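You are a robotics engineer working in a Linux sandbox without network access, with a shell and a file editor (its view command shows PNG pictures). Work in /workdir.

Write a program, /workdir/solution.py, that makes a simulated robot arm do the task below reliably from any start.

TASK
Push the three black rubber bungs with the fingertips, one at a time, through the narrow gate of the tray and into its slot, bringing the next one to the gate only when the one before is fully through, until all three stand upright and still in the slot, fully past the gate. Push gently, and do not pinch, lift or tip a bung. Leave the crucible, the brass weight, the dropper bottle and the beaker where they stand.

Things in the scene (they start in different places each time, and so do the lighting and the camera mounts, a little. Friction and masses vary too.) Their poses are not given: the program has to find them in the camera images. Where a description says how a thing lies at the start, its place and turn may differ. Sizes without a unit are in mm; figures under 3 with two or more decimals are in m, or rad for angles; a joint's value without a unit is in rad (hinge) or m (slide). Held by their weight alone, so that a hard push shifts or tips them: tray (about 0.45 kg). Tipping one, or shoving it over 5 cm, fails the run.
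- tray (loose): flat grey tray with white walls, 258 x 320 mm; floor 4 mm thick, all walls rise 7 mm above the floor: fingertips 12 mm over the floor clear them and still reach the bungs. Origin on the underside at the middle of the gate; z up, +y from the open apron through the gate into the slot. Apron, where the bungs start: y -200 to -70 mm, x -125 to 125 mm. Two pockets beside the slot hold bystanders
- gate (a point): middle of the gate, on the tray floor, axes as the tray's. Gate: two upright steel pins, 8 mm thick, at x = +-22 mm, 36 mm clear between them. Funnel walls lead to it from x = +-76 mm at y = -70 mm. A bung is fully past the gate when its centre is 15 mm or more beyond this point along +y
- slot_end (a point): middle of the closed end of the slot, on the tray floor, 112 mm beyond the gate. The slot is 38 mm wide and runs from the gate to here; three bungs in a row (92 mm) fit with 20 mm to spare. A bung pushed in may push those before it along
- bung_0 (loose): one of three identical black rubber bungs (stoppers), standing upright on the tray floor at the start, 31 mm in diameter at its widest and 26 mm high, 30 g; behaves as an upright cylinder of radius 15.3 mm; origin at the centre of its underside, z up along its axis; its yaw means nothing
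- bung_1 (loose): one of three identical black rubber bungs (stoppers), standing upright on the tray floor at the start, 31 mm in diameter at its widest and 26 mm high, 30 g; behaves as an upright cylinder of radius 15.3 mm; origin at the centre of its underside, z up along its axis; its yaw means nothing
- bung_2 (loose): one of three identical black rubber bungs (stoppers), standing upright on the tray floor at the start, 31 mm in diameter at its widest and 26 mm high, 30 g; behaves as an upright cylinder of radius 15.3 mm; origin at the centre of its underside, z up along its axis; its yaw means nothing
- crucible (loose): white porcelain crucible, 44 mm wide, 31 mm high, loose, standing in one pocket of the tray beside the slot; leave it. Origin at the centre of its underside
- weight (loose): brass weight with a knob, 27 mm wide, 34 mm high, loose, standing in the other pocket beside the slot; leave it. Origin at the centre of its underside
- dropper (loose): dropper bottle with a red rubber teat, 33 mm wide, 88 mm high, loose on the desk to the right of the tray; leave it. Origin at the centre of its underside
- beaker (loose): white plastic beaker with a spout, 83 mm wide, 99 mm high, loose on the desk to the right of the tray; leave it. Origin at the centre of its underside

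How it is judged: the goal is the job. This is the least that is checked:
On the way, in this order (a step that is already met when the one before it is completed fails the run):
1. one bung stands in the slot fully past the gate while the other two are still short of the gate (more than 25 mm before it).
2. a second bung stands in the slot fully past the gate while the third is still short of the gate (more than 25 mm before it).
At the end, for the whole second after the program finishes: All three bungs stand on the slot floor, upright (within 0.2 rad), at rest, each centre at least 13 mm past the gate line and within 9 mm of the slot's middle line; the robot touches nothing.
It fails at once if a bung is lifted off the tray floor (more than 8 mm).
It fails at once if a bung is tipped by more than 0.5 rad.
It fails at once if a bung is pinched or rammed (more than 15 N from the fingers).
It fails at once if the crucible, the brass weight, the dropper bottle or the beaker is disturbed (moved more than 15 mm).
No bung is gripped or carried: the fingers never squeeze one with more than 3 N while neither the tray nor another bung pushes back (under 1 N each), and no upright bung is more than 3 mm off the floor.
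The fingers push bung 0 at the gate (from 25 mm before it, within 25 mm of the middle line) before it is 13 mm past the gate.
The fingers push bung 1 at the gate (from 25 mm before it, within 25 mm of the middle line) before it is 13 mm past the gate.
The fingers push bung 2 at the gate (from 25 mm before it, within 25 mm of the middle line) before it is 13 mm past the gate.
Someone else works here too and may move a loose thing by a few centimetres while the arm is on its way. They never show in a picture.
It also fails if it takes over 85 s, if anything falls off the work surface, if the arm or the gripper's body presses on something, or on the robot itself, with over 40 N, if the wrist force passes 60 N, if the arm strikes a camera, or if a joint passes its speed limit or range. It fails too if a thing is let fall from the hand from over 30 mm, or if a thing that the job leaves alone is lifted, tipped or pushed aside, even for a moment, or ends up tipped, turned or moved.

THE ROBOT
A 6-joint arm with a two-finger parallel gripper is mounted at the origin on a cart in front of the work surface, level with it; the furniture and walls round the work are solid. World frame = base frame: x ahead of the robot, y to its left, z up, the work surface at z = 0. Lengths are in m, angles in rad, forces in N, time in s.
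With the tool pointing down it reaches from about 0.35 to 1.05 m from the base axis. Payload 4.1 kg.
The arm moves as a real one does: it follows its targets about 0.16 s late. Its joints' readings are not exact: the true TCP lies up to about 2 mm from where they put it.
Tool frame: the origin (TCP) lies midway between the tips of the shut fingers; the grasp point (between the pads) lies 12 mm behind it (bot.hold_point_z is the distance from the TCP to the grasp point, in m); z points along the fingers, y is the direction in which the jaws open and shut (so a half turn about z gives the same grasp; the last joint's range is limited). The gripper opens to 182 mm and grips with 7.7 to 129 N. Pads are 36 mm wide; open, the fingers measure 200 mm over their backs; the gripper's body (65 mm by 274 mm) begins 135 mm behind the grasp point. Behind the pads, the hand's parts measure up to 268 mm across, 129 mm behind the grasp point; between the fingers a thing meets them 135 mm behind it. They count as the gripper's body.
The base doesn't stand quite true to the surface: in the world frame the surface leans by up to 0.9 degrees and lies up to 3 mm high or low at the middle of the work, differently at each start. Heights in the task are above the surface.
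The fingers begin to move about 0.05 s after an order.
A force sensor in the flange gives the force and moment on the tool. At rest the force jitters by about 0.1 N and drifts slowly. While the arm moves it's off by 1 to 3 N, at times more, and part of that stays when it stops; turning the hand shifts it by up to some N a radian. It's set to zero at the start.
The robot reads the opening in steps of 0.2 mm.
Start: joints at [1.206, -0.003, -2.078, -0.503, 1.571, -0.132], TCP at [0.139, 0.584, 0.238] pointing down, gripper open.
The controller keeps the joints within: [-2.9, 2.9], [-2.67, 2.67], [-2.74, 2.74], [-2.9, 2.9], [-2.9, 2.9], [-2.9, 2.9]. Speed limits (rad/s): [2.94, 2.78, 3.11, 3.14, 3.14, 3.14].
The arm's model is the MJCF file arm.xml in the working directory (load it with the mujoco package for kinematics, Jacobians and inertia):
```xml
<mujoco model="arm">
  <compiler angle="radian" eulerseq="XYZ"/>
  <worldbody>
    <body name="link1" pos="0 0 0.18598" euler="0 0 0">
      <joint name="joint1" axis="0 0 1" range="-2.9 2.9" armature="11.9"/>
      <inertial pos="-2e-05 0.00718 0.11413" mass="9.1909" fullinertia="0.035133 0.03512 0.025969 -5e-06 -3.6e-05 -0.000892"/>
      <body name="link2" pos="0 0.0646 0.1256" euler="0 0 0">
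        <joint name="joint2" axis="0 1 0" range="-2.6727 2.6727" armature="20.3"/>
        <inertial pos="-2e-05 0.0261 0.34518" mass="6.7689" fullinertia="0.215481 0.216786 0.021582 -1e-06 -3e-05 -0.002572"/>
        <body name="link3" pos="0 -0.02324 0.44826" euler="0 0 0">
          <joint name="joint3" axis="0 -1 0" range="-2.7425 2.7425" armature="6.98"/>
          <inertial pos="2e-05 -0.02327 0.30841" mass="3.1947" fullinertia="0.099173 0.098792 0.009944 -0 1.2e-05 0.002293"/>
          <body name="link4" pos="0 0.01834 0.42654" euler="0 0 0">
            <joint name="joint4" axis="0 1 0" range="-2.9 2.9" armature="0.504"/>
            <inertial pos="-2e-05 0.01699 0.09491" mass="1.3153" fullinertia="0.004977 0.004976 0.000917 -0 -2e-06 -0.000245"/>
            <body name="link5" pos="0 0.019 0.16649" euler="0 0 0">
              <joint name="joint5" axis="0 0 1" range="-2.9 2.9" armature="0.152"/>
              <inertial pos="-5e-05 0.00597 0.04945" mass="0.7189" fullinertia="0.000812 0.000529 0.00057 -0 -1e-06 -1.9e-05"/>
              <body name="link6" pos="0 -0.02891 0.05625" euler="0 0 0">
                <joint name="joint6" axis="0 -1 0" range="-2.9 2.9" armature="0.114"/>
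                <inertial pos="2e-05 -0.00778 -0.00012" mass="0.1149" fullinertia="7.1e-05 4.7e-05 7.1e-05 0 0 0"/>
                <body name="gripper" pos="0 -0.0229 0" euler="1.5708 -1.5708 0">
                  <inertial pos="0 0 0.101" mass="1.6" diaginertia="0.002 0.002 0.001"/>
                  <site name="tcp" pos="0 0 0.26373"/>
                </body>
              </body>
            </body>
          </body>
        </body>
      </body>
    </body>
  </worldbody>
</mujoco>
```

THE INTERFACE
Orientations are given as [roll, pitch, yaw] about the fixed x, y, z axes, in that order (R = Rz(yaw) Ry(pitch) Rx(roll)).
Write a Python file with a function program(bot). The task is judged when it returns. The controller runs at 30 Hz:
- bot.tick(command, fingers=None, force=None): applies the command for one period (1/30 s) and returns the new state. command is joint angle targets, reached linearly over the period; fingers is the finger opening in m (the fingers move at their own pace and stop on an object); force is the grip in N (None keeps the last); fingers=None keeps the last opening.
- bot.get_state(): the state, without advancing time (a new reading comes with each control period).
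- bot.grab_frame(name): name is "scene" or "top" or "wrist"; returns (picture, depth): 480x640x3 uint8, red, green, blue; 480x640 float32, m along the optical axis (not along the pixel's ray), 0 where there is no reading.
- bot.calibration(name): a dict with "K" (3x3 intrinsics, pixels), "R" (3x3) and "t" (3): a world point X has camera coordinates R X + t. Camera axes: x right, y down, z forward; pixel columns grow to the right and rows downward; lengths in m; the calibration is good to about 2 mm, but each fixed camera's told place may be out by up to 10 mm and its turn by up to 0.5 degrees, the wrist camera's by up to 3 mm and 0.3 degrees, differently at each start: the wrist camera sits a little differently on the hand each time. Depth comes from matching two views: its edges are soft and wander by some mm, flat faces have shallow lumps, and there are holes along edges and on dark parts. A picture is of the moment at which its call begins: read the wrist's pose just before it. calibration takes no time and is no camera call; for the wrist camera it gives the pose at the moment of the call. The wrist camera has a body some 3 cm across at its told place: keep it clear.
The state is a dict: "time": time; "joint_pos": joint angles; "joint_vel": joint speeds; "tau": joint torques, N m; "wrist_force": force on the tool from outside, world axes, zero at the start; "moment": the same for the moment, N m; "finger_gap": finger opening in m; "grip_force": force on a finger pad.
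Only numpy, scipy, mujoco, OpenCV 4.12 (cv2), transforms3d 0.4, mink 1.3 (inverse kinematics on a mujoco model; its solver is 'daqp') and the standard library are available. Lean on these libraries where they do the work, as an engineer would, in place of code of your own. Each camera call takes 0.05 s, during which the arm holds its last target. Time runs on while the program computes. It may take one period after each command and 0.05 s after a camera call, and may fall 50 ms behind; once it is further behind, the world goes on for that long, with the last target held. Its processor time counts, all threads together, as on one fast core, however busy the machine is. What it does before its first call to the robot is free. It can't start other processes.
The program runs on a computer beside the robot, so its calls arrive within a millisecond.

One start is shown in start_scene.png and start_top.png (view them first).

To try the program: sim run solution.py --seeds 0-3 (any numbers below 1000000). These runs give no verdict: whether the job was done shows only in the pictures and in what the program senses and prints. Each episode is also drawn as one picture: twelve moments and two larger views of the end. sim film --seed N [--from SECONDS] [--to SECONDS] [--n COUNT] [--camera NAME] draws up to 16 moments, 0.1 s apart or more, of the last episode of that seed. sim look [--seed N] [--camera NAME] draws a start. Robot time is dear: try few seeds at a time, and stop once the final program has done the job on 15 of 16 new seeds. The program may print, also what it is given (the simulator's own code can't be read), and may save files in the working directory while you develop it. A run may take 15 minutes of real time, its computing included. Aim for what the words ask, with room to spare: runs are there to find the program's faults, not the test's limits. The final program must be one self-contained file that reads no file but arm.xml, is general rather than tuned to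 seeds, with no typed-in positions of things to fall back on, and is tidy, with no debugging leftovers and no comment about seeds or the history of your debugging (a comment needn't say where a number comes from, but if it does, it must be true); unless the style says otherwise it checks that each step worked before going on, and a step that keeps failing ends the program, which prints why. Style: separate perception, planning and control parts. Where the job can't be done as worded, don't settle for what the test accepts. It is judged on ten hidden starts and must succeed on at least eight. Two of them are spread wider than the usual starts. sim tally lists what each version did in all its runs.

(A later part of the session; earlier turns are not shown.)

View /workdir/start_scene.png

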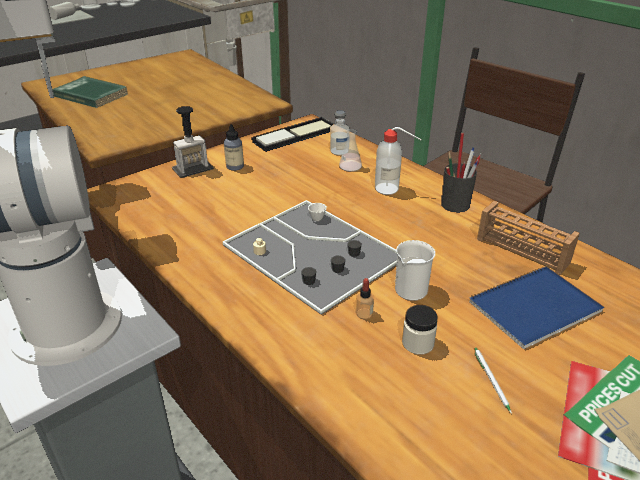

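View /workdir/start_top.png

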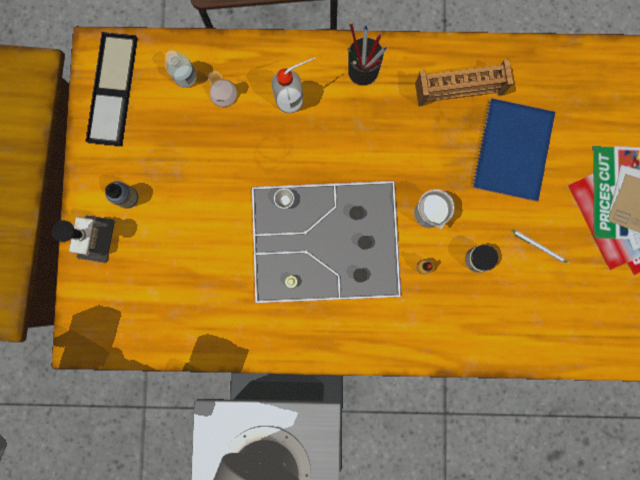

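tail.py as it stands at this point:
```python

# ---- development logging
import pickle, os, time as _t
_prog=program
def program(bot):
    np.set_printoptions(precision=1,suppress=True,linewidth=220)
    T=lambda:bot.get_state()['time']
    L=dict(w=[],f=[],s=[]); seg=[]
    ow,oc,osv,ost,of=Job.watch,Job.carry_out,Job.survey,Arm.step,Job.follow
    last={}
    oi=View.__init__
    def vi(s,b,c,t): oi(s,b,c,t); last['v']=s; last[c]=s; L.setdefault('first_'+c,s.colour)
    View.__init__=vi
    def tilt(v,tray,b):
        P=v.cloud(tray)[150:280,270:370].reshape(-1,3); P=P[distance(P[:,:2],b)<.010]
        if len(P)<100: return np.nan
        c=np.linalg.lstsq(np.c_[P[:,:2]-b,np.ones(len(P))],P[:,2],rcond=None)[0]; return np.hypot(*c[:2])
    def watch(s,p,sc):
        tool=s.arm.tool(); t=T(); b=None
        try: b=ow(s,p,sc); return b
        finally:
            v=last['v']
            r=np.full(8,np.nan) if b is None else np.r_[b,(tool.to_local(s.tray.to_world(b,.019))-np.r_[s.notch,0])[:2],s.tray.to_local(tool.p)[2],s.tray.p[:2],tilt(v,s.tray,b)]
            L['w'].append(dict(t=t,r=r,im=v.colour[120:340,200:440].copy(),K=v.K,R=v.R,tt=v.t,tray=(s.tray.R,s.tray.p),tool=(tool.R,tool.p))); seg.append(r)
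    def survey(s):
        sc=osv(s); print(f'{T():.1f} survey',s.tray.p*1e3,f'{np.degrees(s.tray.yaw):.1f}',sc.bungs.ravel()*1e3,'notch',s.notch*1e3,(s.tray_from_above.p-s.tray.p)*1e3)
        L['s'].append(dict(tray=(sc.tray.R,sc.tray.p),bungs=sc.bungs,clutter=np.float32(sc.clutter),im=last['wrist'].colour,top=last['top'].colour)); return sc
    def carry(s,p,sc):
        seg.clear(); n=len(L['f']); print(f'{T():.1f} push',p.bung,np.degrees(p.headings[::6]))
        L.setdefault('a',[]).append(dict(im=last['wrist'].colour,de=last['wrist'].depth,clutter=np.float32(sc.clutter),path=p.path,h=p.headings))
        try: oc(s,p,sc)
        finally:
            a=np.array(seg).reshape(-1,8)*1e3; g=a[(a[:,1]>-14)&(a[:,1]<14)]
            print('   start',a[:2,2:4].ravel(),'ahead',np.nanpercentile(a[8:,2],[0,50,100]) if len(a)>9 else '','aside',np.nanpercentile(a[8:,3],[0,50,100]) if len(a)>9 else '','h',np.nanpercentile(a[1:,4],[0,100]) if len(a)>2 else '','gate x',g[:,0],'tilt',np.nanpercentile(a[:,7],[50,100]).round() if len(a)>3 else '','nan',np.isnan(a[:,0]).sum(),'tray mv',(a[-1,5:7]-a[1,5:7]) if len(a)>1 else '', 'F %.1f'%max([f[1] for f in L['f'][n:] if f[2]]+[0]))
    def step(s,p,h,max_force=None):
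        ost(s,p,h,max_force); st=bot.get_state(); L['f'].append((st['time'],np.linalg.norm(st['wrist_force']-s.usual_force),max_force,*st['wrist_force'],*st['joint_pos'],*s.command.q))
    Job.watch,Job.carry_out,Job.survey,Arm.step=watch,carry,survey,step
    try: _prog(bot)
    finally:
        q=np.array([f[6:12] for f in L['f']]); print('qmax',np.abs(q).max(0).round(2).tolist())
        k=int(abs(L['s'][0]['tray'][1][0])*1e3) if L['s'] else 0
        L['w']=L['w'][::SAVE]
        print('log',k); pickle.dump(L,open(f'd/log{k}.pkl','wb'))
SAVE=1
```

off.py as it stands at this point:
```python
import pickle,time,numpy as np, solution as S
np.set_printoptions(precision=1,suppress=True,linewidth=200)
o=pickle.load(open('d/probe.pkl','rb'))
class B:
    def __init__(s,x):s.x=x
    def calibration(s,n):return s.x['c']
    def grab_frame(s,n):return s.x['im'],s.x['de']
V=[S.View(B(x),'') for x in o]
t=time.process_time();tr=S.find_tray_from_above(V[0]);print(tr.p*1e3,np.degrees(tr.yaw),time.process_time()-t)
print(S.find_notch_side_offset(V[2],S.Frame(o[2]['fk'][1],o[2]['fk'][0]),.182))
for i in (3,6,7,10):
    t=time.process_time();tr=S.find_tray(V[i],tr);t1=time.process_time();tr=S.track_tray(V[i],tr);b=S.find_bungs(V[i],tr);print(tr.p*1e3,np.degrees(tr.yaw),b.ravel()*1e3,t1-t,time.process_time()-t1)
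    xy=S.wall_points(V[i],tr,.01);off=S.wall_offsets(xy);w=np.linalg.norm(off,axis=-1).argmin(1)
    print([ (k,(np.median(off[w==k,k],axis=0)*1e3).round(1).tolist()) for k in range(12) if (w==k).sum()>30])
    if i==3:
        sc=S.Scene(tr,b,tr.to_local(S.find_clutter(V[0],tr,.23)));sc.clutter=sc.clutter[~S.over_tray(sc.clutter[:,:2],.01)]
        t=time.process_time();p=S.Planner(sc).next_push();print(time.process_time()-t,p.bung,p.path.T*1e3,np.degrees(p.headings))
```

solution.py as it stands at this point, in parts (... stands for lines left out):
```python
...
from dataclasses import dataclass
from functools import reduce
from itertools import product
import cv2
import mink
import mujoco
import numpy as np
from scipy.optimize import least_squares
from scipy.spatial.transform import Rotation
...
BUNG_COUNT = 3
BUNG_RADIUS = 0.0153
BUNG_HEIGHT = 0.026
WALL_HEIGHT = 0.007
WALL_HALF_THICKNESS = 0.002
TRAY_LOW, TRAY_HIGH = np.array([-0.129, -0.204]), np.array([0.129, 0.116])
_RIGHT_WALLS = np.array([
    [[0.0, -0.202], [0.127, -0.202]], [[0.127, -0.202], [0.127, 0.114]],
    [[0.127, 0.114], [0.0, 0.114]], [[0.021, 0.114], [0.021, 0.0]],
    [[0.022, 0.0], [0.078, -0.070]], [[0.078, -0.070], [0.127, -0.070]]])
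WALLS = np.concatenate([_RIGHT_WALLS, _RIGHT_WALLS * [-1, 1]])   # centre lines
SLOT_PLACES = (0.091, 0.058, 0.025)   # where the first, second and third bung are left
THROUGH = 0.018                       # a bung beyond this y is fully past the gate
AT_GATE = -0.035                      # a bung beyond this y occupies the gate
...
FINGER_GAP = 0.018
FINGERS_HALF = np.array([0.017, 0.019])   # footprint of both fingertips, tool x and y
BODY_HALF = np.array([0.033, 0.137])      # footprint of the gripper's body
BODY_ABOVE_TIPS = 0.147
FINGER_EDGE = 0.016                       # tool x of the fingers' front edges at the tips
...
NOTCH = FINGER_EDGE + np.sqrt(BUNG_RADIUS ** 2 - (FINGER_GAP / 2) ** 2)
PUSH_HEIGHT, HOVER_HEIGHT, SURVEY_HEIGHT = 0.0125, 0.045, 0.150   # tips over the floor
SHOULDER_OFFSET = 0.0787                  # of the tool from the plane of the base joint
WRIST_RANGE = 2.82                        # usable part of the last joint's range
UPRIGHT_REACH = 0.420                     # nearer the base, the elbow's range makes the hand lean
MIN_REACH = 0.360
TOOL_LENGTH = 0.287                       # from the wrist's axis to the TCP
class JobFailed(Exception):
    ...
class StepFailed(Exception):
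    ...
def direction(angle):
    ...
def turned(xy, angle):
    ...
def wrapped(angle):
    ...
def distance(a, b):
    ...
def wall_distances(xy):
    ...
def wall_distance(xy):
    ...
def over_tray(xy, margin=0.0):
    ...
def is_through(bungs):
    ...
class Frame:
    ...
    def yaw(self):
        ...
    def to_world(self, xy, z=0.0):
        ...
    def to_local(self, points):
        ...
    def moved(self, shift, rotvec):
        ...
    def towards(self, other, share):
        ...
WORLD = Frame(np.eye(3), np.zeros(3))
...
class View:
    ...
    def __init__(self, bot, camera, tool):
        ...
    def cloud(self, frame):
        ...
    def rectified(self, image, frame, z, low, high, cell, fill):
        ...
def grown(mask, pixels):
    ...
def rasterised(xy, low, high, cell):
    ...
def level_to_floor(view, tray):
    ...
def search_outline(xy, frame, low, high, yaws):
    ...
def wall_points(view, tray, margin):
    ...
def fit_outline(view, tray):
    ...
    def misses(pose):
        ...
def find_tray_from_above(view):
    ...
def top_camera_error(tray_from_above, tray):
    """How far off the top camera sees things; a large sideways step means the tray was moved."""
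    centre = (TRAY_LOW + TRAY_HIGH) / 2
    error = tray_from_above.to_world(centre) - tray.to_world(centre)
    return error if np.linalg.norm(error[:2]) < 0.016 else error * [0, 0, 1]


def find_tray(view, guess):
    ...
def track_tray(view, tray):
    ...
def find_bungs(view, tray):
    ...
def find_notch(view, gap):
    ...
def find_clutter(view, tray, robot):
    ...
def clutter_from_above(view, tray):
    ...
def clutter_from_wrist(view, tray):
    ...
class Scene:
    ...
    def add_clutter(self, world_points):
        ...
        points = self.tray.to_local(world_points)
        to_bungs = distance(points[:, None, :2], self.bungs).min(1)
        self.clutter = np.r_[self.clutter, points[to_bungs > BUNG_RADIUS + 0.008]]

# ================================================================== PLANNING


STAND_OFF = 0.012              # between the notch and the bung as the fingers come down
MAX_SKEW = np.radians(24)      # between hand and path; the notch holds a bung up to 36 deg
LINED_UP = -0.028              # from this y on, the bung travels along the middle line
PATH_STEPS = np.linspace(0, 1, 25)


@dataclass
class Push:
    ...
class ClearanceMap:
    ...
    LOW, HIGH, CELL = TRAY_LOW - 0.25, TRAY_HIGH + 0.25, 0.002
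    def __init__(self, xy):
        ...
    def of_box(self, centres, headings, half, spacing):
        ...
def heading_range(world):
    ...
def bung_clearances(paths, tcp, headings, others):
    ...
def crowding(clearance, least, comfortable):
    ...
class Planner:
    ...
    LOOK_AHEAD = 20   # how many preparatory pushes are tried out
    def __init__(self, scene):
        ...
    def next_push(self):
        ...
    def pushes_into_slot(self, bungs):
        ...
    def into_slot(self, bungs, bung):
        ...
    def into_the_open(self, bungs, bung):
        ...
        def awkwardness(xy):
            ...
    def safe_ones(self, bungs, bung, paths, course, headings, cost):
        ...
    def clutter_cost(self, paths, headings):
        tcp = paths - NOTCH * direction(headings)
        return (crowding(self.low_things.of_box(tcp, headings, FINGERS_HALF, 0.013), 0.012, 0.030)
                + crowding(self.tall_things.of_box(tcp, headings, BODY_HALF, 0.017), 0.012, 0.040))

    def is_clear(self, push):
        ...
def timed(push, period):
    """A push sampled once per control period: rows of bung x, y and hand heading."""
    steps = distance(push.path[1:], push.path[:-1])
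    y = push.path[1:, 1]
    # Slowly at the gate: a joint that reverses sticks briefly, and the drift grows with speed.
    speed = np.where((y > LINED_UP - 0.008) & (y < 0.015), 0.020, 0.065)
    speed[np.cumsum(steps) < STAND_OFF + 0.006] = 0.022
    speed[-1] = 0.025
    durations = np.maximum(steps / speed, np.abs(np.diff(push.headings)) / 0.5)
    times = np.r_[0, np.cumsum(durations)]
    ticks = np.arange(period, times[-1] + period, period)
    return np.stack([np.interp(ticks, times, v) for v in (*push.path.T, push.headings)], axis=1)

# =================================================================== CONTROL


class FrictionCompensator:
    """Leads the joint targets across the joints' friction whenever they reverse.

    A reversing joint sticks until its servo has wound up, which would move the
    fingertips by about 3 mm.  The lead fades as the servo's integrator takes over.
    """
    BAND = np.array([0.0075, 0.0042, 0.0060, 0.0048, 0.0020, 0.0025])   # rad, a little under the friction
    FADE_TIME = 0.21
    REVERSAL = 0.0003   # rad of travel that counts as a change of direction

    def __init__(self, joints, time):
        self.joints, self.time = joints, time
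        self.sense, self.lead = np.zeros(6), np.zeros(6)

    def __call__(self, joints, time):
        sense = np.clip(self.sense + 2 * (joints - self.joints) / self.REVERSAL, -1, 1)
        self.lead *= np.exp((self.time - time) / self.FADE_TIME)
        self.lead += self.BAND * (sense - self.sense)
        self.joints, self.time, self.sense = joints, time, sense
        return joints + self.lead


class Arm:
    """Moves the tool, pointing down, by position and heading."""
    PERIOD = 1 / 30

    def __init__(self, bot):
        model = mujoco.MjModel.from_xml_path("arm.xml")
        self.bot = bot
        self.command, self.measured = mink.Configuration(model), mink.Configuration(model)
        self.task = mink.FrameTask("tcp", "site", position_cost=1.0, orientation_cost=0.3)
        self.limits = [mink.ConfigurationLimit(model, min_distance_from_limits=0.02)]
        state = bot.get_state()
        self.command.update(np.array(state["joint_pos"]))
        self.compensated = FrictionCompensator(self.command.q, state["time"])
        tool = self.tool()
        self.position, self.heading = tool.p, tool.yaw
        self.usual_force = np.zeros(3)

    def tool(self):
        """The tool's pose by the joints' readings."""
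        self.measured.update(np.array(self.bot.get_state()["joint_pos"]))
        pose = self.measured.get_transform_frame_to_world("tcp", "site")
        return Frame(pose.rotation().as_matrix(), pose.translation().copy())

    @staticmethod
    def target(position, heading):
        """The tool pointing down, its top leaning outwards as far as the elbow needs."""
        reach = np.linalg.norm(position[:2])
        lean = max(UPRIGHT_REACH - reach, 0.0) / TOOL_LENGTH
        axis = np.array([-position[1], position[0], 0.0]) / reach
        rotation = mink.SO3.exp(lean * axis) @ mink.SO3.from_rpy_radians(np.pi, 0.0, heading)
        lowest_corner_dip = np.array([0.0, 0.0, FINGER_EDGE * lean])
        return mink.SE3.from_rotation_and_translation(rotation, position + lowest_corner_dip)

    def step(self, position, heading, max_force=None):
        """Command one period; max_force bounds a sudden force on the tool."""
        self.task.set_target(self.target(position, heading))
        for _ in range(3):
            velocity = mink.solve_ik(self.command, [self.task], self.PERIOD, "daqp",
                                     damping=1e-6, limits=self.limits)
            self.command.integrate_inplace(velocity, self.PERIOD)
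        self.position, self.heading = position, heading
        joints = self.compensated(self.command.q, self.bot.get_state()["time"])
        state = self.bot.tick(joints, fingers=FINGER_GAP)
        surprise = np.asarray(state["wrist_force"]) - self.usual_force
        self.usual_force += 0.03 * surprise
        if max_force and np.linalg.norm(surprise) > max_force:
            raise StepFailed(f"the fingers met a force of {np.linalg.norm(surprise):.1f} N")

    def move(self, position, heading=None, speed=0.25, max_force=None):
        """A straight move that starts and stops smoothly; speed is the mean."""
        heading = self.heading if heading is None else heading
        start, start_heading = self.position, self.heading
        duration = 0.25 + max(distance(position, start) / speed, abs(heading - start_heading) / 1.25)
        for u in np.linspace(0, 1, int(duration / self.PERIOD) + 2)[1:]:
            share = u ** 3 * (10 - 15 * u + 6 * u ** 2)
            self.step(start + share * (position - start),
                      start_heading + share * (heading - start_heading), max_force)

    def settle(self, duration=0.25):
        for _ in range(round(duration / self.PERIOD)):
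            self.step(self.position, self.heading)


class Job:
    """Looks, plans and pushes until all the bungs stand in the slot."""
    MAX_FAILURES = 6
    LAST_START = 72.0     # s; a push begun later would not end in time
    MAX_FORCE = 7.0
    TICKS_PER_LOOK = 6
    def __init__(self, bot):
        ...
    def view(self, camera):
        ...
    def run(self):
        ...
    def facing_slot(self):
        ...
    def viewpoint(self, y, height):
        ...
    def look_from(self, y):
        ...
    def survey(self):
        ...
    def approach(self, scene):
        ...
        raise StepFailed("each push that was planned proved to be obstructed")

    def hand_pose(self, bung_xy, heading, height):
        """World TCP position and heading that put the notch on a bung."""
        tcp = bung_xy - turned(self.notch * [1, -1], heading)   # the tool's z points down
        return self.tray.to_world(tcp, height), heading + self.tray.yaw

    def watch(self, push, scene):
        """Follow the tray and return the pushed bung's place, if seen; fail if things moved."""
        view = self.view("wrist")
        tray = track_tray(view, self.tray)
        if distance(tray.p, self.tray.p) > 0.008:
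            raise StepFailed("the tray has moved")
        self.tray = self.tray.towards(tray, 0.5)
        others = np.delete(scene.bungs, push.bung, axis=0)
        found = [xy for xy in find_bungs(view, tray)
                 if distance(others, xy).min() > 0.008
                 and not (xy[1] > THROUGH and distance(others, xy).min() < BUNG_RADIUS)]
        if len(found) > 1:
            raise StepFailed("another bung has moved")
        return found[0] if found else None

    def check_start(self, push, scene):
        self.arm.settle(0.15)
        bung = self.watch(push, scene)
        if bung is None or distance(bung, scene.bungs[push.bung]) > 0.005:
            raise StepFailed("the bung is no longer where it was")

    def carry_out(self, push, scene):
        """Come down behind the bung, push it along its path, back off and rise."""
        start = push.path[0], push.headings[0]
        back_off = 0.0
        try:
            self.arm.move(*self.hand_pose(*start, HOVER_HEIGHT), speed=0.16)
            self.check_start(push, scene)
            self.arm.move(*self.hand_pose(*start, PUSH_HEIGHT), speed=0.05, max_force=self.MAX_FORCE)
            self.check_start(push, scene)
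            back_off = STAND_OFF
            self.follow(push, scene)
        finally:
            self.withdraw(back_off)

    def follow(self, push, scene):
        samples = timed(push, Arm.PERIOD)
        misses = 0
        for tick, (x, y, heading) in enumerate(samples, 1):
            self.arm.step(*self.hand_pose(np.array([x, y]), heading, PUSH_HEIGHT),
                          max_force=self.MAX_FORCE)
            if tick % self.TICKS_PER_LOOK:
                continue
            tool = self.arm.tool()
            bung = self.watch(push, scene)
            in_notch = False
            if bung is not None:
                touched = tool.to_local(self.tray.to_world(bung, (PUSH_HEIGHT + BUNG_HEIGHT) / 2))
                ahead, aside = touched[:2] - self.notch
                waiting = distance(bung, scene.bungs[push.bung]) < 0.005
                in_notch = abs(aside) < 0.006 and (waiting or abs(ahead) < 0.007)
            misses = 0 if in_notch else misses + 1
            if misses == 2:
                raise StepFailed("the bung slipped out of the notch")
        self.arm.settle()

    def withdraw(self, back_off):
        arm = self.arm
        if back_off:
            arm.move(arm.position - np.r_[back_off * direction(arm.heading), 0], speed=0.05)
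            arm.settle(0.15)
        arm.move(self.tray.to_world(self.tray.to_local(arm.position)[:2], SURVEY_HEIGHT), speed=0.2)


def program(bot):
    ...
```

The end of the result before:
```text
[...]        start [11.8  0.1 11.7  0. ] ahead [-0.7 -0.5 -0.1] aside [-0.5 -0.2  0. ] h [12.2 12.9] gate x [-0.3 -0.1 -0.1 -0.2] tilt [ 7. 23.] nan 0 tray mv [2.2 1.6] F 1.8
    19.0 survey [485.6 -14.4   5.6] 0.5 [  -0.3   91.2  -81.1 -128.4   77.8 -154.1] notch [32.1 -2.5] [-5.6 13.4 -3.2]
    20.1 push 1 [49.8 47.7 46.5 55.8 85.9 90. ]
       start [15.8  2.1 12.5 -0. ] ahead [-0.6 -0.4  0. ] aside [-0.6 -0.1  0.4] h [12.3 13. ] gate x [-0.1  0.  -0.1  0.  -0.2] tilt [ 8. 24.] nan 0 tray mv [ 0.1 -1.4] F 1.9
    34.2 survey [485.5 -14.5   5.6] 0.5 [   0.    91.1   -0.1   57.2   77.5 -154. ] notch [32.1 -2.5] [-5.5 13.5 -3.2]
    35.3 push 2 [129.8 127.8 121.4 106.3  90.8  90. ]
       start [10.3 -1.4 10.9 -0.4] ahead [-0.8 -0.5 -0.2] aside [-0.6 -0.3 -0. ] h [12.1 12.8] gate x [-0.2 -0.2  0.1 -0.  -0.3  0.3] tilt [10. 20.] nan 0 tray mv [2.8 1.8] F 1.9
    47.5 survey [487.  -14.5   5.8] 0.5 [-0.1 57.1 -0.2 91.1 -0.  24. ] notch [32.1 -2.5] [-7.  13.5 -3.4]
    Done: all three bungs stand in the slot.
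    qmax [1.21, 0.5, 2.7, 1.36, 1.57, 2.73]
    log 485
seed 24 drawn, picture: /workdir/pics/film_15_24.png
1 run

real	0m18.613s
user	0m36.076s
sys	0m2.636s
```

```bash
cd /workdir; python3 - <<'E'
s=open('solution.py').read()
def rep(a,b,n=1):
    global s
    assert s.count(a)==n,(a,s.count(a))
    s=s.replace(a,b)
rep("STAND_OFF = 0.012 ","STAND_OFF = 0.009 ")
rep("0.017), 0.012, 0.040)","0.017), 0.010, 0.040)")
rep("< 0.016 else","< 0.019 else")
a=s.index("    def watch(");b=s.index("    def withdraw(")
s=s[:a]+'''    def watch(self, push, scene):
        """Follow the tray; fail if things have moved.

        Returns the bung nearest the notch: its tray x, y and how far it is ahead of
        and beside the notch.  Both are infinite if no bung is in sight.
        """
        view = self.view("wrist")
        tray = track_tray(view, self.tray)
        if distance(tray.p, self.tray.p) > 0.008:
            raise StepFailed("the tray has moved")
        self.tray = self.tray.towards(tray, 0.5)
        bungs = find_bungs(view, tray)
        if not len(bungs):
            return np.full(2, np.inf), np.full(2, np.inf)
        touched = tray.to_world(bungs, (PUSH_HEIGHT + BUNG_HEIGHT) / 2)
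        offsets = view.tool.to_local(touched)[:, :2] - self.notch
        nearest = np.linalg.norm(offsets, axis=1).argmin()
        for xy in np.delete(bungs, nearest, axis=0):
            if xy[1] < 0 and distance(scene.bungs, xy).min() > 0.008:
                raise StepFailed("another bung has moved")
        return bungs[nearest], offsets[nearest]

    def carry_out(self, push, scene):
        """Come down behind the bung, push it along its path, back off and rise."""
        back_off = 0.0
        try:
            for height, speed in ((HOVER_HEIGHT, 0.16), (PUSH_HEIGHT, 0.05)):
                self.arm.move(*self.hand_pose(push.path[0], push.headings[0], height),
                              speed=speed, max_force=self.MAX_FORCE)
                self.arm.settle(0.15)
                bung, _ = self.watch(push, scene)
                if distance(bung, scene.bungs[push.bung]) > 0.005:
                    raise StepFailed("the bung is no longer where it was")
            back_off = self.BACK_OFF
            self.follow(push, scene)
        finally:
            self.withdraw(back_off)

    def follow(self, push, scene):
        """Move the notch along the path for as long as the bung stays in it."""
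        misses = 0
        for tick, (x, y, heading) in enumerate(timed(push, Arm.PERIOD), 1):
            self.arm.step(*self.hand_pose(np.array([x, y]), heading, PUSH_HEIGHT),
                          max_force=self.MAX_FORCE)
            if tick % self.TICKS_PER_LOOK == 0:
                bung, offset = self.watch(push, scene)
                untouched = distance(bung, scene.bungs[push.bung]) < 0.005
                misses = 0 if untouched or np.abs(offset).max() < 0.006 else misses + 1
                if misses == 2:
                    raise StepFailed("the bung slipped out of the notch")
        self.arm.settle()

'''+s[b:]
rep("self.watch(push, scene)","self.watch(scene)",2)
rep("def watch(self, push, scene)","def watch(self, scene)")
rep("    MAX_FORCE = 7.0\n","    MAX_FORCE = 7.0       # N\n    BACK_OFF = 0.012      # from the bung before rising\n")
open('solution.py','w').write(s)
s=open('tail.py').read()
rep("def watch(s,p,sc)","def watch(s,sc)")
rep("try: b=ow(s,p,sc); return b","try: res=ow(s,sc); b=res[0] if np.isfinite(res[0]).all() else None; return res")
open('tail.py','w').write(s)
E
python3 - <<'E'
import pickle,numpy as np,cv2,solution as S
o=pickle.load(open('d/probe.pkl','rb'))[0];K,R,t=[np.array(o['c'][k]) for k in 'KRt']
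v,u=np.mgrid[:480,:640];ray=np.dstack([(u-K[0,2])/K[0,0],(v-K[1,2])/K[1,1],np.ones(u.shape)])@R;C=-R.T@t
de=np.float32((.004-C[2])/ray[...,2]);I=[]
for i in list(range(1,7))+list(range(8,28)):
    im=cv2.imread(f'pics/look_{i}.png')
    class B:
        def calibration(s,n):return o['c']
        def grab_frame(s,n):return im[...,::-1].copy(),de
    tr=S.find_tray_from_above(S.View(B(),'',None))
    for w in S.WALLS:
        p=(tr.to_world(w)@R.T+t)@K.T;cv2.polylines(im,[np.int32((p[:,:2]/p[:,2:]).round())],0,(255,0,0))
    I.append(im[90:330,140:410])
I+=[I[0]*0]*2
cv2.imwrite('m.png',np.vstack([np.hstack(I[i:i+7]) for i in range(0,28,7)]))
E
(cat solution.py tail.py; cat <<'E'
_f=find_tray_from_above
find_tray_from_above=lambda v:_f(v).moved([.03,-.035,0],[0,0,.12])
_a=Job.approach; N=[0]
def appr(s,sc):
    N[0]+=1
    if N[0]==1: sc.bungs+=[.02,.02]
    if N[0]==2: s.tray=s.tray.moved([0,-.03,0],[0,0,0]); sc.tray=s.tray
    return _a(s,sc)
Job.approach=appr
_w=Job.watch; M=[0]
def wt(s,sc):
    r=_w(s,sc)
    if M[0]==0 and r[0][1]>-.01 and np.isfinite(r[0][1]): M[0]=1; raise StepFailed('INJECTED at gate')
    if M[0]==1 and r[0][1]>.02 and np.isfinite(r[0][1]): M[0]=2; raise StepFailed('INJECTED in slot')
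    return r
Job.watch=wt
E
) > stress.py; sim run stress.py --seeds 7
```

View /workdir/m.png

```text
seed 7: ran (59.08 s, 2.19 s of it while the program computed)
  peaks (forces smoothed over 0.04 s; joint_speed as a share of its limit): {'wrist_N': 2.37, 'joint_speed': 0.57}
  printed:
    5.6 survey [617.1  24.3   9.4] -6.6 [   5.6  -63.3  -20.9 -152.1   51.7 -124.7] notch [29.6 -1. ] [ 31.8 -34.6   0.1]
    Step failed: no bung can be pushed without the hand or the bung hitting something.
    10.2 survey [617.1  24.3   9.5] -6.5 [  51.5 -124.8    5.6  -63.2  -21.6 -152.1] notch [29.6 -1. ] [ 31.9 -34.6   0.1]
    Step failed: no bung can be pushed without the hand or the bung hitting something.
    12.9 survey [617.1  24.3   9.4] -6.6 [ -21.2 -152.2   51.9 -124.6    6.   -63.5] notch [29.6 -1. ] [ 31.8 -34.6   0.1]
    13.7 push 2 [ 83.3  97.4 102.4 102.6  94.8  90. ]
       start [10.8  0.4 10.4 -0.1] ahead [-0.8 -0.5 -0.3] aside [-0.4 -0.1  0.1] h [12.2 13.4] gate x [-0.2] tilt [ 9. 24.] nan 1 tray mv [nan nan] F 2.8
    Step failed: INJECTED at gate.
    23.2 survey [617.   24.5   9.5] -6.5 [   0.1   -7.1  -21.  -152.    52.  -125. ] notch [29.6 -1. ] [ 32.  -34.7   0.1]
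    24.3 push 0 [90.1 90.6 90.7 90.6 90.1 90. ]
       start [9.4 0.4 9.2 0.1] ahead  aside  h [12.2 13. ] gate x [-0.7 -0.4 -0.2 -0.3 -0.2 -0.1 -0.1 -0. ] tilt [10. 13.] nan 1 tray mv [nan nan] F 2.3
    Step failed: INJECTED in slot.
    32.0 survey [617.2  24.4   9.5] -6.6 [  -0.2   29.9   51.9 -125.   -21.1 -151.7] notch [29.6 -1. ] [ 31.7 -34.7   0.1]
    32.6 push 2 [79.9 79.4 79.1 81.6 89.  90. ]
       start [ 9.7  0.5 10.2  0.4] ahead [-1.1 -0.7 -0.4] aside [-0.2 -0.   0.1] h [12.2 12.9] gate x [-0.1  0.1  0.  -0.2  0.1] tilt [13. 25.] nan 0 tray mv [ 1.9 -0.2] F 3.0
    45.6 survey [617.   24.5   9.4] -6.5 [  -0.3   87.6   -0.2   56.6   52.3 -124.9] notch [29.6 -1. ] [ 32.  -34.7   0.1]
    46.5 push 2 [120.2 121.6 121.1 116.2  97.   90. ]
       start [8.7 0.7 8.7 0.3] ahead [-0.8 -0.6 -0.2] aside [-0.1  0.   0.2] h [12.2 13.3] gate x [ 0.8 -0.1 -0.2  0.1  0.2 -0.1  0.1] tilt [ 8. 34.] nan 0 tray mv [1.5 0.2] F 2.5
    57.6 survey [618.5  23.9  10.4] -6.7 [ 0.  24.3 -0.4 87.7 -0.2 57. ] notch [29.6 -1. ] [ 30.4 -34.2  -0.8]
    Done: all three bungs stand in the slot.
    qmax [1.21, 0.54, 2.33, 1.13, 1.57, 2.84]
    log 617
seed 7 drawn, picture: /workdir/pics/film_16_7.png
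1 run
```

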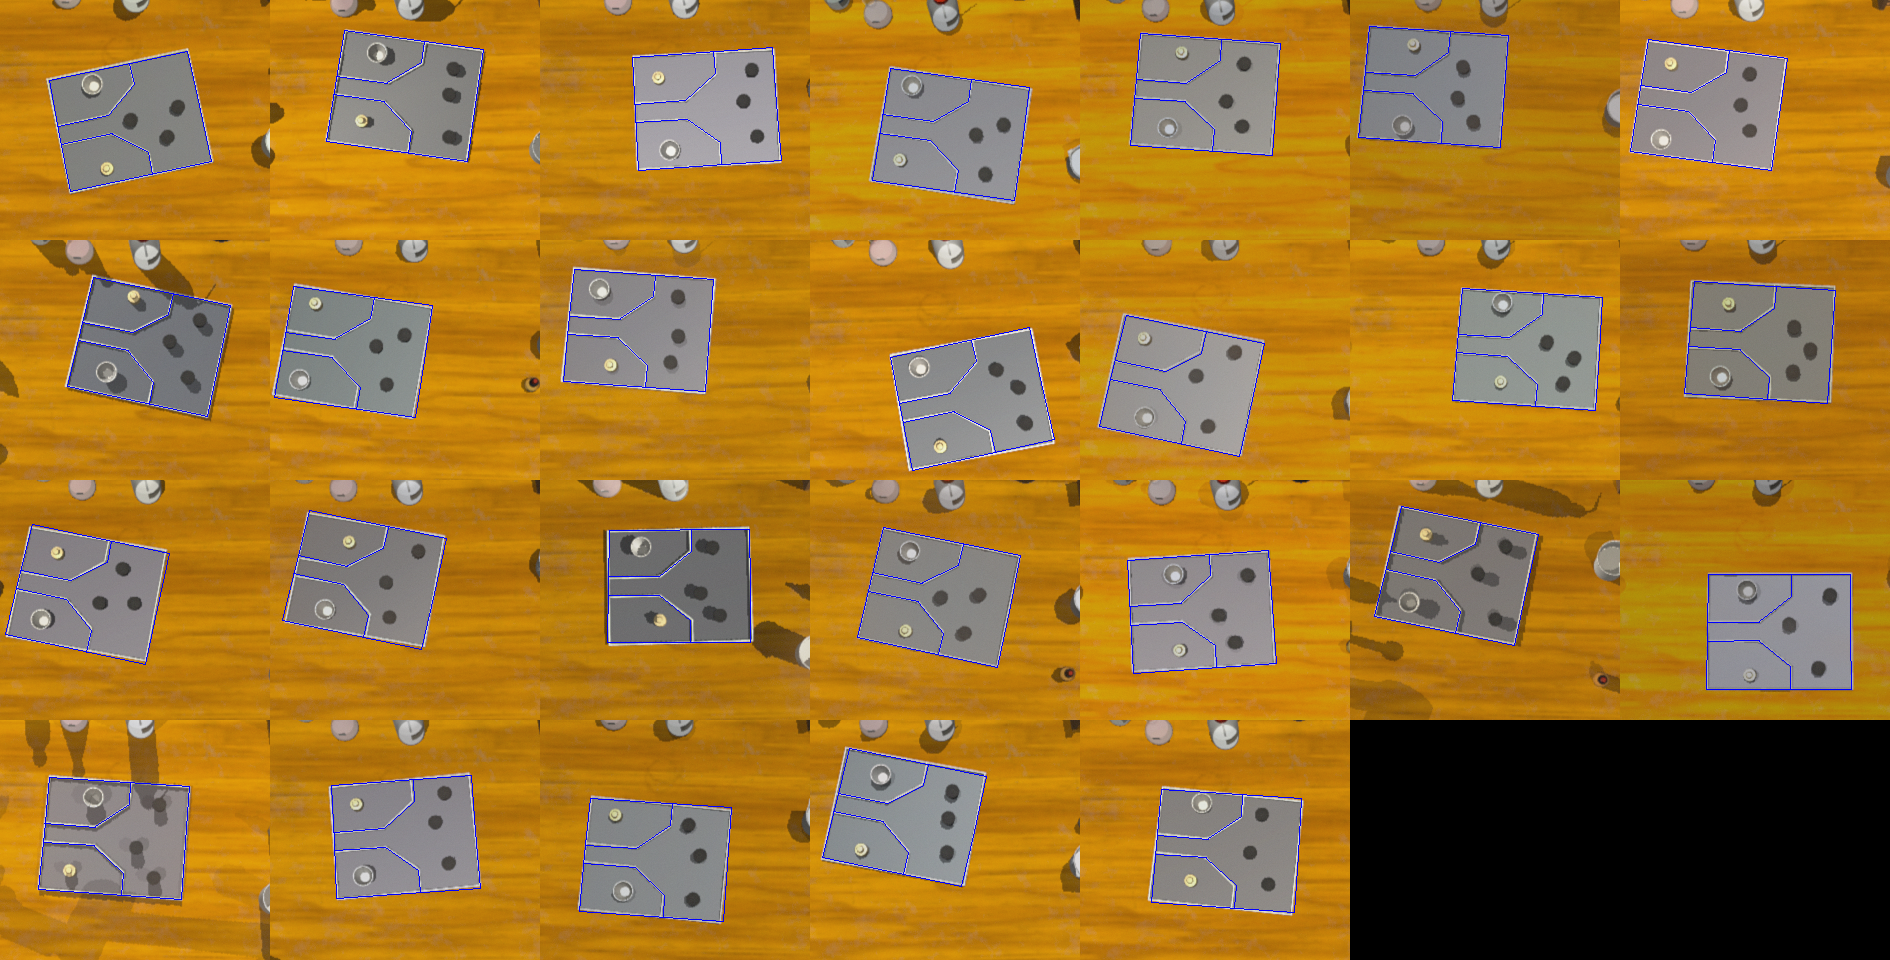

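```bash
cd /workdir; sed -n '1,135p;300,385p;505,760p' solution.py; python3 -m pyflakes solution.py; awk 'length>105' solution.py
```

```text
"""Push three rubber bungs, one at a time, through the gate of a tray into its slot.

The fingers are held a little apart, so that their two front edges make a notch
in which a bung centres itself and can be steered without being gripped.  The
top camera finds the tray and the clutter round it; the wrist camera measures
the tray and the bungs and keeps watching them during each push.

Lengths are in m.  "Tray coordinates" have their origin on the tray floor in the
middle of the gate, +y into the slot, z up.  A heading is the direction of the
tool's x axis (the side the wrist camera is on) about the vertical.
"""
from dataclasses import dataclass
from functools import reduce
from itertools import product

import cv2
import mink
import mujoco
import numpy as np
from scipy.optimize import least_squares
from scipy.spatial.transform import Rotation

cv2.setNumThreads(1)

# ---------------------------------------------------------------- the things

BUNG_COUNT = 3
BUNG_RADIUS = 0.0153
BUNG_HEIGHT = 0.026
WALL_HEIGHT = 0.007
WALL_HALF_THICKNESS = 0.002
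TRAY_LOW, TRAY_HIGH = np.array([-0.129, -0.204]), np.array([0.129, 0.116])
_RIGHT_WALLS = np.array([
    [[0.0, -0.202], [0.127, -0.202]], [[0.127, -0.202], [0.127, 0.114]],
    [[0.127, 0.114], [0.0, 0.114]], [[0.021, 0.114], [0.021, 0.0]],
    [[0.022, 0.0], [0.078, -0.070]], [[0.078, -0.070], [0.127, -0.070]]])
WALLS = np.concatenate([_RIGHT_WALLS, _RIGHT_WALLS * [-1, 1]])   # centre lines
SLOT_PLACES = (0.091, 0.058, 0.025)   # where the first, second and third bung are left
THROUGH = 0.018                       # a bung beyond this y is fully past the gate
AT_GATE = -0.035                      # a bung beyond this y occupies the gate

# ------------------------------------------------------------------ the hand

FINGER_GAP = 0.018
FINGERS_HALF = np.array([0.017, 0.019])   # footprint of both fingertips, tool x and y
BODY_HALF = np.array([0.033, 0.137])      # footprint of the gripper's body
BODY_ABOVE_TIPS = 0.147
FINGER_EDGE = 0.016                       # tool x of the fingers' front edges at the tips
# From the TCP to the centre of a bung that touches both front edges.
NOTCH = FINGER_EDGE + np.sqrt(BUNG_RADIUS ** 2 - (FINGER_GAP / 2) ** 2)
PUSH_HEIGHT, HOVER_HEIGHT, SURVEY_HEIGHT = 0.0125, 0.045, 0.150   # tips over the floor
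SHOULDER_OFFSET = 0.0787                  # of the tool from the plane of the base joint
WRIST_RANGE = 2.82                        # usable part of the last joint's range
UPRIGHT_REACH = 0.420                     # nearer the base, the elbow's range makes the hand lean
MIN_REACH = 0.360
TOOL_LENGTH = 0.287                       # from the wrist's axis to the TCP


class JobFailed(Exception):
    """The job cannot go on."""


class StepFailed(Exception):
    """A step did not work; it may after a fresh look."""


def direction(angle):
    return np.stack([np.cos(angle), np.sin(angle)], axis=-1)


def turned(xy, angle):
    """2-D vectors turned by angle (broadcasting)."""
    x, y, c, s = xy[..., 0], xy[..., 1], np.cos(angle), np.sin(angle)
    return np.stack([c * x - s * y, s * x + c * y], axis=-1)


def wrapped(angle):
    return (angle + np.pi) % (2 * np.pi) - np.pi


def distance(a, b):
    return np.linalg.norm(np.subtract(a, b), axis=-1)


def wall_distances(xy):
    """From 2-D points to the centre line of each wall in turn."""
    for start, end in WALLS:
        along, rel = end - start, xy - start
        share = np.clip(rel @ along / (along @ along), 0, 1)
        yield np.hypot(rel[..., 0] - share * along[0], rel[..., 1] - share * along[1])


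def wall_distance(xy):
    return reduce(np.minimum, wall_distances(xy))


def over_tray(xy, margin=0.0):
    return np.all((xy > TRAY_LOW - margin) & (xy < TRAY_HIGH + margin), axis=-1)


def is_through(bungs):
    return (bungs[:, 1] > THROUGH) & (np.abs(bungs[:, 0]) < 0.008)


@dataclass(frozen=True)
class Frame:
    """A pose in the world; mostly the tray's."""
    R: np.ndarray
    p: np.ndarray

    @property
    def yaw(self):
        return np.arctan2(self.R[1, 0], self.R[0, 0])

    def to_world(self, xy, z=0.0):
        return self.p + np.asarray(xy) @ self.R[:, :2].T + z * self.R[:, 2]

    def to_local(self, points):
        return (points - self.p) @ self.R

    def moved(self, shift, rotvec):
        """This frame shifted and turned along its own axes."""
        return Frame(self.R @ Rotation.from_rotvec(rotvec).as_matrix(), self.p + self.R @ shift)

    def towards(self, other, share):
        turn = Rotation.from_matrix(self.R.T @ other.R).as_rotvec()
        return self.moved(share * self.to_local(other.p), share * turn)


WORLD = Frame(np.eye(3), np.zeros(3))

# ================================================================ PERCEPTION


class View:
        raise JobFailed("the wrist camera does not see the open fingers")
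    middle = (np.median(pads[0]) + np.median(pads[1])) / 2
    behind_pad = np.abs(y - middle) - gap / 2
    front = x[near_tips & (behind_pad > 0.003) & (behind_pad < 0.007) & (np.abs(x - FINGER_EDGE) < 0.008)]
    if len(front) < 20:
        raise JobFailed("the wrist camera does not see the fingers' front edges")
    return np.array([NOTCH + np.median(front) - FINGER_EDGE, middle])


def find_clutter(view, tray, robot):
    """World points of whatever stands near the tray, higher than the pushing fingertips."""
    cloud = view.cloud(tray)
    points = cloud[(cloud[..., 2] > 0.018) & ~grown(robot, 7)][::2]
    points = points[over_tray(points[:, :2], 0.25)]
    return tray.p + points @ tray.R.T


def clutter_from_above(view, tray):
    """Clutter outside the tray in a top view; anything above 0.23 m is the arm."""
    points = find_clutter(view, tray, view.cloud(tray)[..., 2] > 0.23)
    return points[~over_tray(tray.to_local(points)[:, :2], 0.01)]


def clutter_from_wrist(view, tray):
    """Clutter in a wrist view, with the bungs but without the hand."""
    x, y, z = np.moveaxis(view.cloud(view.tool), -1, 0)
    hand = (z < -0.12) | ((np.abs(x) < 0.025) & (np.abs(y) < 0.04) & (z < 0.004))
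    return find_clutter(view, tray, hand)


@dataclass
class Scene:
    tray: Frame
    bungs: np.ndarray     # tray x, y
    clutter: np.ndarray   # tray x, y, z

    def add_clutter(self, world_points):
        """Take in the points that do not belong to a bung."""
        points = self.tray.to_local(world_points)
        to_bungs = distance(points[:, None, :2], self.bungs).min(1)
        self.clutter = np.r_[self.clutter, points[to_bungs > BUNG_RADIUS + 0.008]]

# ================================================================== PLANNING


STAND_OFF = 0.009              # between the notch and the bung as the fingers come down
MAX_SKEW = np.radians(24)      # between hand and path; the notch holds a bung up to 36 deg
LINED_UP = -0.028              # from this y on, the bung travels along the middle line
PATH_STEPS = np.linspace(0, 1, 25)


@dataclass
class Push:
    bung: int
    path: np.ndarray       # of the bung's centre, tray x, y
    headings: np.ndarray   # of the hand along the path, in the tray's frame
    cost: float


class ClearanceMap:
    """Distance in the tray's plane to the nearest of some points."""
    LOW, HIGH, CELL = TRAY_LOW - 0.25, TRAY_HIGH + 0.25, 0.002

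    def __init__(self, xy):
        free = np.uint8(rasterised(xy, self.LOW, self.HIGH, self.CELL) == 0)
        self.grid = self.CELL * cv2.distanceTransform(free, cv2.DIST_L2, cv2.DIST_MASK_5)

    def of_box(self, centres, headings, half, spacing):
        """Clearance of a rectangle along each of many paths, from a grid of points on it."""
        cells = np.float32((centres - self.LOW) / self.CELL)
        x_axis = np.float32(direction(headings) / self.CELL)
        y_axis = np.float32(direction(headings + np.pi / 2) / self.CELL)
        clearance = np.ones(headings.shape, np.float32)
        sides = [np.linspace(-h, h, int(np.ceil(2 * h / spacing)) + 1).tolist() for h in half]
        for x, y in product(*sides):
            clearance = np.minimum(clearance, cv2.remap(
                self.grid, cells + x * x_axis + y * y_axis, None, cv2.INTER_NEAREST,
                borderMode=cv2.BORDER_REPLICATE))
        return clearance


def heading_range(world):
    """World headings that the last joint allows with the TCP at given points."""
    reach = np.linalg.norm(world[..., :2], axis=-1)
    base = np.arctan2(world[..., 1], world[..., 0]) - np.arcsin(SHOULDER_OFFSET / reach)
    return base - WRIST_RANGE, base + WRIST_RANGE
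        cost += self.clutter_cost(paths, headings)
        return [Push(bung, paths[i], headings[i], cost[i]) for i in np.flatnonzero(np.isfinite(cost))]

    def clutter_cost(self, paths, headings):
        tcp = paths - NOTCH * direction(headings)
        return (crowding(self.low_things.of_box(tcp, headings, FINGERS_HALF, 0.013), 0.012, 0.030)
                + crowding(self.tall_things.of_box(tcp, headings, BODY_HALF, 0.017), 0.010, 0.040))

    def is_clear(self, push):
        return np.isfinite(self.clutter_cost(push.path[None], push.headings[None])[0])


def timed(push, period):
    """A push sampled once per control period: rows of bung x, y and hand heading."""
    steps = distance(push.path[1:], push.path[:-1])
    y = push.path[1:, 1]
    # Slowly at the gate: a joint that reverses sticks briefly, and the drift grows with speed.
    speed = np.where((y > LINED_UP - 0.008) & (y < 0.015), 0.020, 0.065)
    speed[np.cumsum(steps) < STAND_OFF + 0.006] = 0.022
    speed[-1] = 0.025
    durations = np.maximum(steps / speed, np.abs(np.diff(push.headings)) / 0.5)
    times = np.r_[0, np.cumsum(durations)]
    ticks = np.arange(period, times[-1] + period, period)
    return np.stack([np.interp(ticks, times, v) for v in (*push.path.T, push.headings)], axis=1)

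# =================================================================== CONTROL


class FrictionCompensator:
    """Leads the joint targets across the joints' friction whenever they reverse.

    A reversing joint sticks until its servo has wound up, which would move the
    fingertips by about 3 mm.  The lead fades as the servo's integrator takes over.
    """
    BAND = np.array([0.0075, 0.0042, 0.0060, 0.0048, 0.0020, 0.0025])   # rad, a little under the friction
    FADE_TIME = 0.21
    REVERSAL = 0.0003   # rad of travel that counts as a change of direction

    def __init__(self, joints, time):
        self.joints, self.time = joints, time
        self.sense, self.lead = np.zeros(6), np.zeros(6)

    def __call__(self, joints, time):
        sense = np.clip(self.sense + 2 * (joints - self.joints) / self.REVERSAL, -1, 1)
        self.lead *= np.exp((self.time - time) / self.FADE_TIME)
        self.lead += self.BAND * (sense - self.sense)
        self.joints, self.time, self.sense = joints, time, sense
        return joints + self.lead


class Arm:
    """Moves the tool, pointing down, by position and heading."""
    PERIOD = 1 / 30

    def __init__(self, bot):
        model = mujoco.MjModel.from_xml_path("arm.xml")
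        self.bot = bot
        self.command, self.measured = mink.Configuration(model), mink.Configuration(model)
        self.task = mink.FrameTask("tcp", "site", position_cost=1.0, orientation_cost=0.3)
        self.limits = [mink.ConfigurationLimit(model, min_distance_from_limits=0.02)]
        state = bot.get_state()
        self.command.update(np.array(state["joint_pos"]))
        self.compensated = FrictionCompensator(self.command.q, state["time"])
        tool = self.tool()
        self.position, self.heading = tool.p, tool.yaw
        self.usual_force = np.zeros(3)

    def tool(self):
        """The tool's pose by the joints' readings."""
        self.measured.update(np.array(self.bot.get_state()["joint_pos"]))
        pose = self.measured.get_transform_frame_to_world("tcp", "site")
        return Frame(pose.rotation().as_matrix(), pose.translation().copy())

    @staticmethod
    def target(position, heading):
        """The tool pointing down, its top leaning outwards as far as the elbow needs."""
        reach = np.linalg.norm(position[:2])
        lean = max(UPRIGHT_REACH - reach, 0.0) / TOOL_LENGTH
        axis = np.array([-position[1], position[0], 0.0]) / reach
        rotation = mink.SO3.exp(lean * axis) @ mink.SO3.from_rpy_radians(np.pi, 0.0, heading)
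        lowest_corner_dip = np.array([0.0, 0.0, FINGER_EDGE * lean])
        return mink.SE3.from_rotation_and_translation(rotation, position + lowest_corner_dip)

    def step(self, position, heading, max_force=None):
        """Command one period; max_force bounds a sudden force on the tool."""
        self.task.set_target(self.target(position, heading))
        for _ in range(3):
            velocity = mink.solve_ik(self.command, [self.task], self.PERIOD, "daqp",
                                     damping=1e-6, limits=self.limits)
            self.command.integrate_inplace(velocity, self.PERIOD)
        self.position, self.heading = position, heading
        joints = self.compensated(self.command.q, self.bot.get_state()["time"])
        state = self.bot.tick(joints, fingers=FINGER_GAP)
        surprise = np.asarray(state["wrist_force"]) - self.usual_force
        self.usual_force += 0.03 * surprise
        if max_force and np.linalg.norm(surprise) > max_force:
            raise StepFailed(f"the fingers met a force of {np.linalg.norm(surprise):.1f} N")

    def move(self, position, heading=None, speed=0.25, max_force=None):
        """A straight move that starts and stops smoothly; speed is the mean."""
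        heading = self.heading if heading is None else heading
        start, start_heading = self.position, self.heading
        duration = 0.25 + max(distance(position, start) / speed, abs(heading - start_heading) / 1.25)
        for u in np.linspace(0, 1, int(duration / self.PERIOD) + 2)[1:]:
            share = u ** 3 * (10 - 15 * u + 6 * u ** 2)
            self.step(start + share * (position - start),
                      start_heading + share * (heading - start_heading), max_force)

    def settle(self, duration=0.25):
        for _ in range(round(duration / self.PERIOD)):
            self.step(self.position, self.heading)


class Job:
    """Looks, plans and pushes until all the bungs stand in the slot."""
    MAX_FAILURES = 6
    LAST_START = 72.0     # s; a push begun later would not end in time
    MAX_FORCE = 7.0       # N
    BACK_OFF = 0.012      # from the bung before rising
    TICKS_PER_LOOK = 6

    def __init__(self, bot):
        self.bot = bot
        self.arm = Arm(bot)
        self.notch = find_notch(self.view("wrist"), bot.get_state()["finger_gap"])
        top = self.view("top")
        self.tray = self.tray_from_above = find_tray_from_above(top)
        self.top_error = None
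        # Tall things are remembered, as the arm may hide them from above later on.
        clutter = clutter_from_above(top, self.tray)
        self.tall_clutter = clutter[self.tray.to_local(clutter)[:, 2] > 0.12]

    def view(self, camera):
        return View(self.bot, camera, self.arm.tool())

    def run(self):
        failures = 0
        self.arm.move(self.viewpoint(0.03, self.arm.position[2]), self.facing_slot(), speed=0.35)
        while True:
            try:
                scene = self.survey()
                if is_through(scene.bungs).all():
                    return
                if self.bot.get_state()["time"] > self.LAST_START:
                    raise JobFailed("no time is left for another push")
                self.carry_out(self.approach(scene), scene)
            except StepFailed as reason:
                failures += 1
                print(f"Step failed: {reason}.")
                if failures == self.MAX_FAILURES:
                    raise JobFailed(f"{failures} steps failed, the last because {reason}") from None

    def facing_slot(self):
        return float(np.clip(wrapped(self.tray.yaw + np.pi / 2), *heading_range(self.tray.p)))

    def viewpoint(self, y, height):
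        """The TCP position that puts the wrist camera over the middle line at y."""
        return self.tray.to_world([0, y - 0.08], height)

    def look_from(self, y):
        self.arm.move(self.viewpoint(y, SURVEY_HEIGHT), self.facing_slot())
        self.arm.settle()
        view = self.view("wrist")
        self.tray = find_tray(view, self.tray)
        return view, find_bungs(view, self.tray)

    def survey(self):
        """Look at the slot and, unless it is full, at the apron and its surroundings."""
        slot_view, ahead = self.look_from(0.03)
        ahead = ahead[ahead[:, 1] > AT_GATE - 0.01]
        if len(ahead) == BUNG_COUNT and is_through(ahead).all():
            return Scene(self.tray, ahead, np.zeros((0, 3)))
        top_view = self.view("top")
        apron_view, bungs = self.look_from(-0.11)
        bungs = [xy for xy in bungs if not np.any(distance(ahead, xy) < BUNG_RADIUS)]
        bungs = np.reshape([*ahead, *bungs], (-1, 2))
        if len(bungs) != BUNG_COUNT:
            raise StepFailed(f"{len(bungs)} upright bungs are in sight instead of {BUNG_COUNT}")

        if self.top_error is None:
            self.top_error = top_camera_error(self.tray_from_above, self.tray)
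        tray_in_top_view = Frame(self.tray.R, self.tray.p + self.top_error)
        scene = Scene(self.tray, bungs, np.zeros((0, 3)))
        scene.add_clutter(np.r_[self.tall_clutter, clutter_from_above(top_view, tray_in_top_view)]
                          - self.top_error)
        for view in (slot_view, apron_view):
            scene.add_clutter(clutter_from_wrist(view, self.tray))
        return scene

    def approach(self, scene):
        """Plan a push and go above its start, from where thin things in its way can be seen."""
        planner = Planner(scene)
        for _ in range(3):
            push = planner.next_push()
            self.arm.move(*self.hand_pose(push.path[0], push.headings[0], SURVEY_HEIGHT))
            self.arm.settle(0.15)
            scene.add_clutter(clutter_from_wrist(self.view("wrist"), self.tray))
            planner = Planner(scene)
            if planner.is_clear(push):
                return push
        raise StepFailed("each push that was planned proved to be obstructed")

    def hand_pose(self, bung_xy, heading, height):
        """World TCP position and heading that put the notch on a bung."""
        tcp = bung_xy - turned(self.notch * [1, -1], heading)   # the tool's z points down
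        return self.tray.to_world(tcp, height), heading + self.tray.yaw

    def watch(self, scene):
        """Follow the tray; fail if things have moved.

        Returns the bung nearest the notch: its tray x, y and how far it is ahead of
        and beside the notch.  Both are infinite if no bung is in sight.
        """
        view = self.view("wrist")
        tray = track_tray(view, self.tray)
        if distance(tray.p, self.tray.p) > 0.008:
            raise StepFailed("the tray has moved")
        self.tray = self.tray.towards(tray, 0.5)
        bungs = find_bungs(view, tray)
        if not len(bungs):
            return np.full(2, np.inf), np.full(2, np.inf)
        touched = tray.to_world(bungs, (PUSH_HEIGHT + BUNG_HEIGHT) / 2)
        offsets = view.tool.to_local(touched)[:, :2] - self.notch
        nearest = np.linalg.norm(offsets, axis=1).argmin()
        for xy in np.delete(bungs, nearest, axis=0):
            if xy[1] < 0 and distance(scene.bungs, xy).min() > 0.008:
                raise StepFailed("another bung has moved")
        return bungs[nearest], offsets[nearest]

    def carry_out(self, push, scene):
        """Come down behind the bung, push it along its path, back off and rise."""
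        back_off = 0.0
        try:
            for height, speed in ((HOVER_HEIGHT, 0.16), (PUSH_HEIGHT, 0.05)):
                self.arm.move(*self.hand_pose(push.path[0], push.headings[0], height),
                              speed=speed, max_force=self.MAX_FORCE)
                self.arm.settle(0.15)
                bung, _ = self.watch(scene)
                if distance(bung, scene.bungs[push.bung]) > 0.005:
                    raise StepFailed("the bung is no longer where it was")
            back_off = self.BACK_OFF
            self.follow(push, scene)
        finally:
            self.withdraw(back_off)

    def follow(self, push, scene):
        """Move the notch along the path for as long as the bung stays in it."""
        misses = 0
        for tick, (x, y, heading) in enumerate(timed(push, Arm.PERIOD), 1):
            self.arm.step(*self.hand_pose(np.array([x, y]), heading, PUSH_HEIGHT),
                          max_force=self.MAX_FORCE)
            if tick % self.TICKS_PER_LOOK == 0:
                bung, offset = self.watch(scene)
                untouched = distance(bung, scene.bungs[push.bung]) < 0.005
                misses = 0 if untouched or np.abs(offset).max() < 0.006 else misses + 1
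                if misses == 2:
    front = x[near_tips & (behind_pad > 0.003) & (behind_pad < 0.007) & (np.abs(x - FINGER_EDGE) < 0.008)]
    BAND = np.array([0.0075, 0.0042, 0.0060, 0.0048, 0.0020, 0.0025])   # rad, a little under the friction
```

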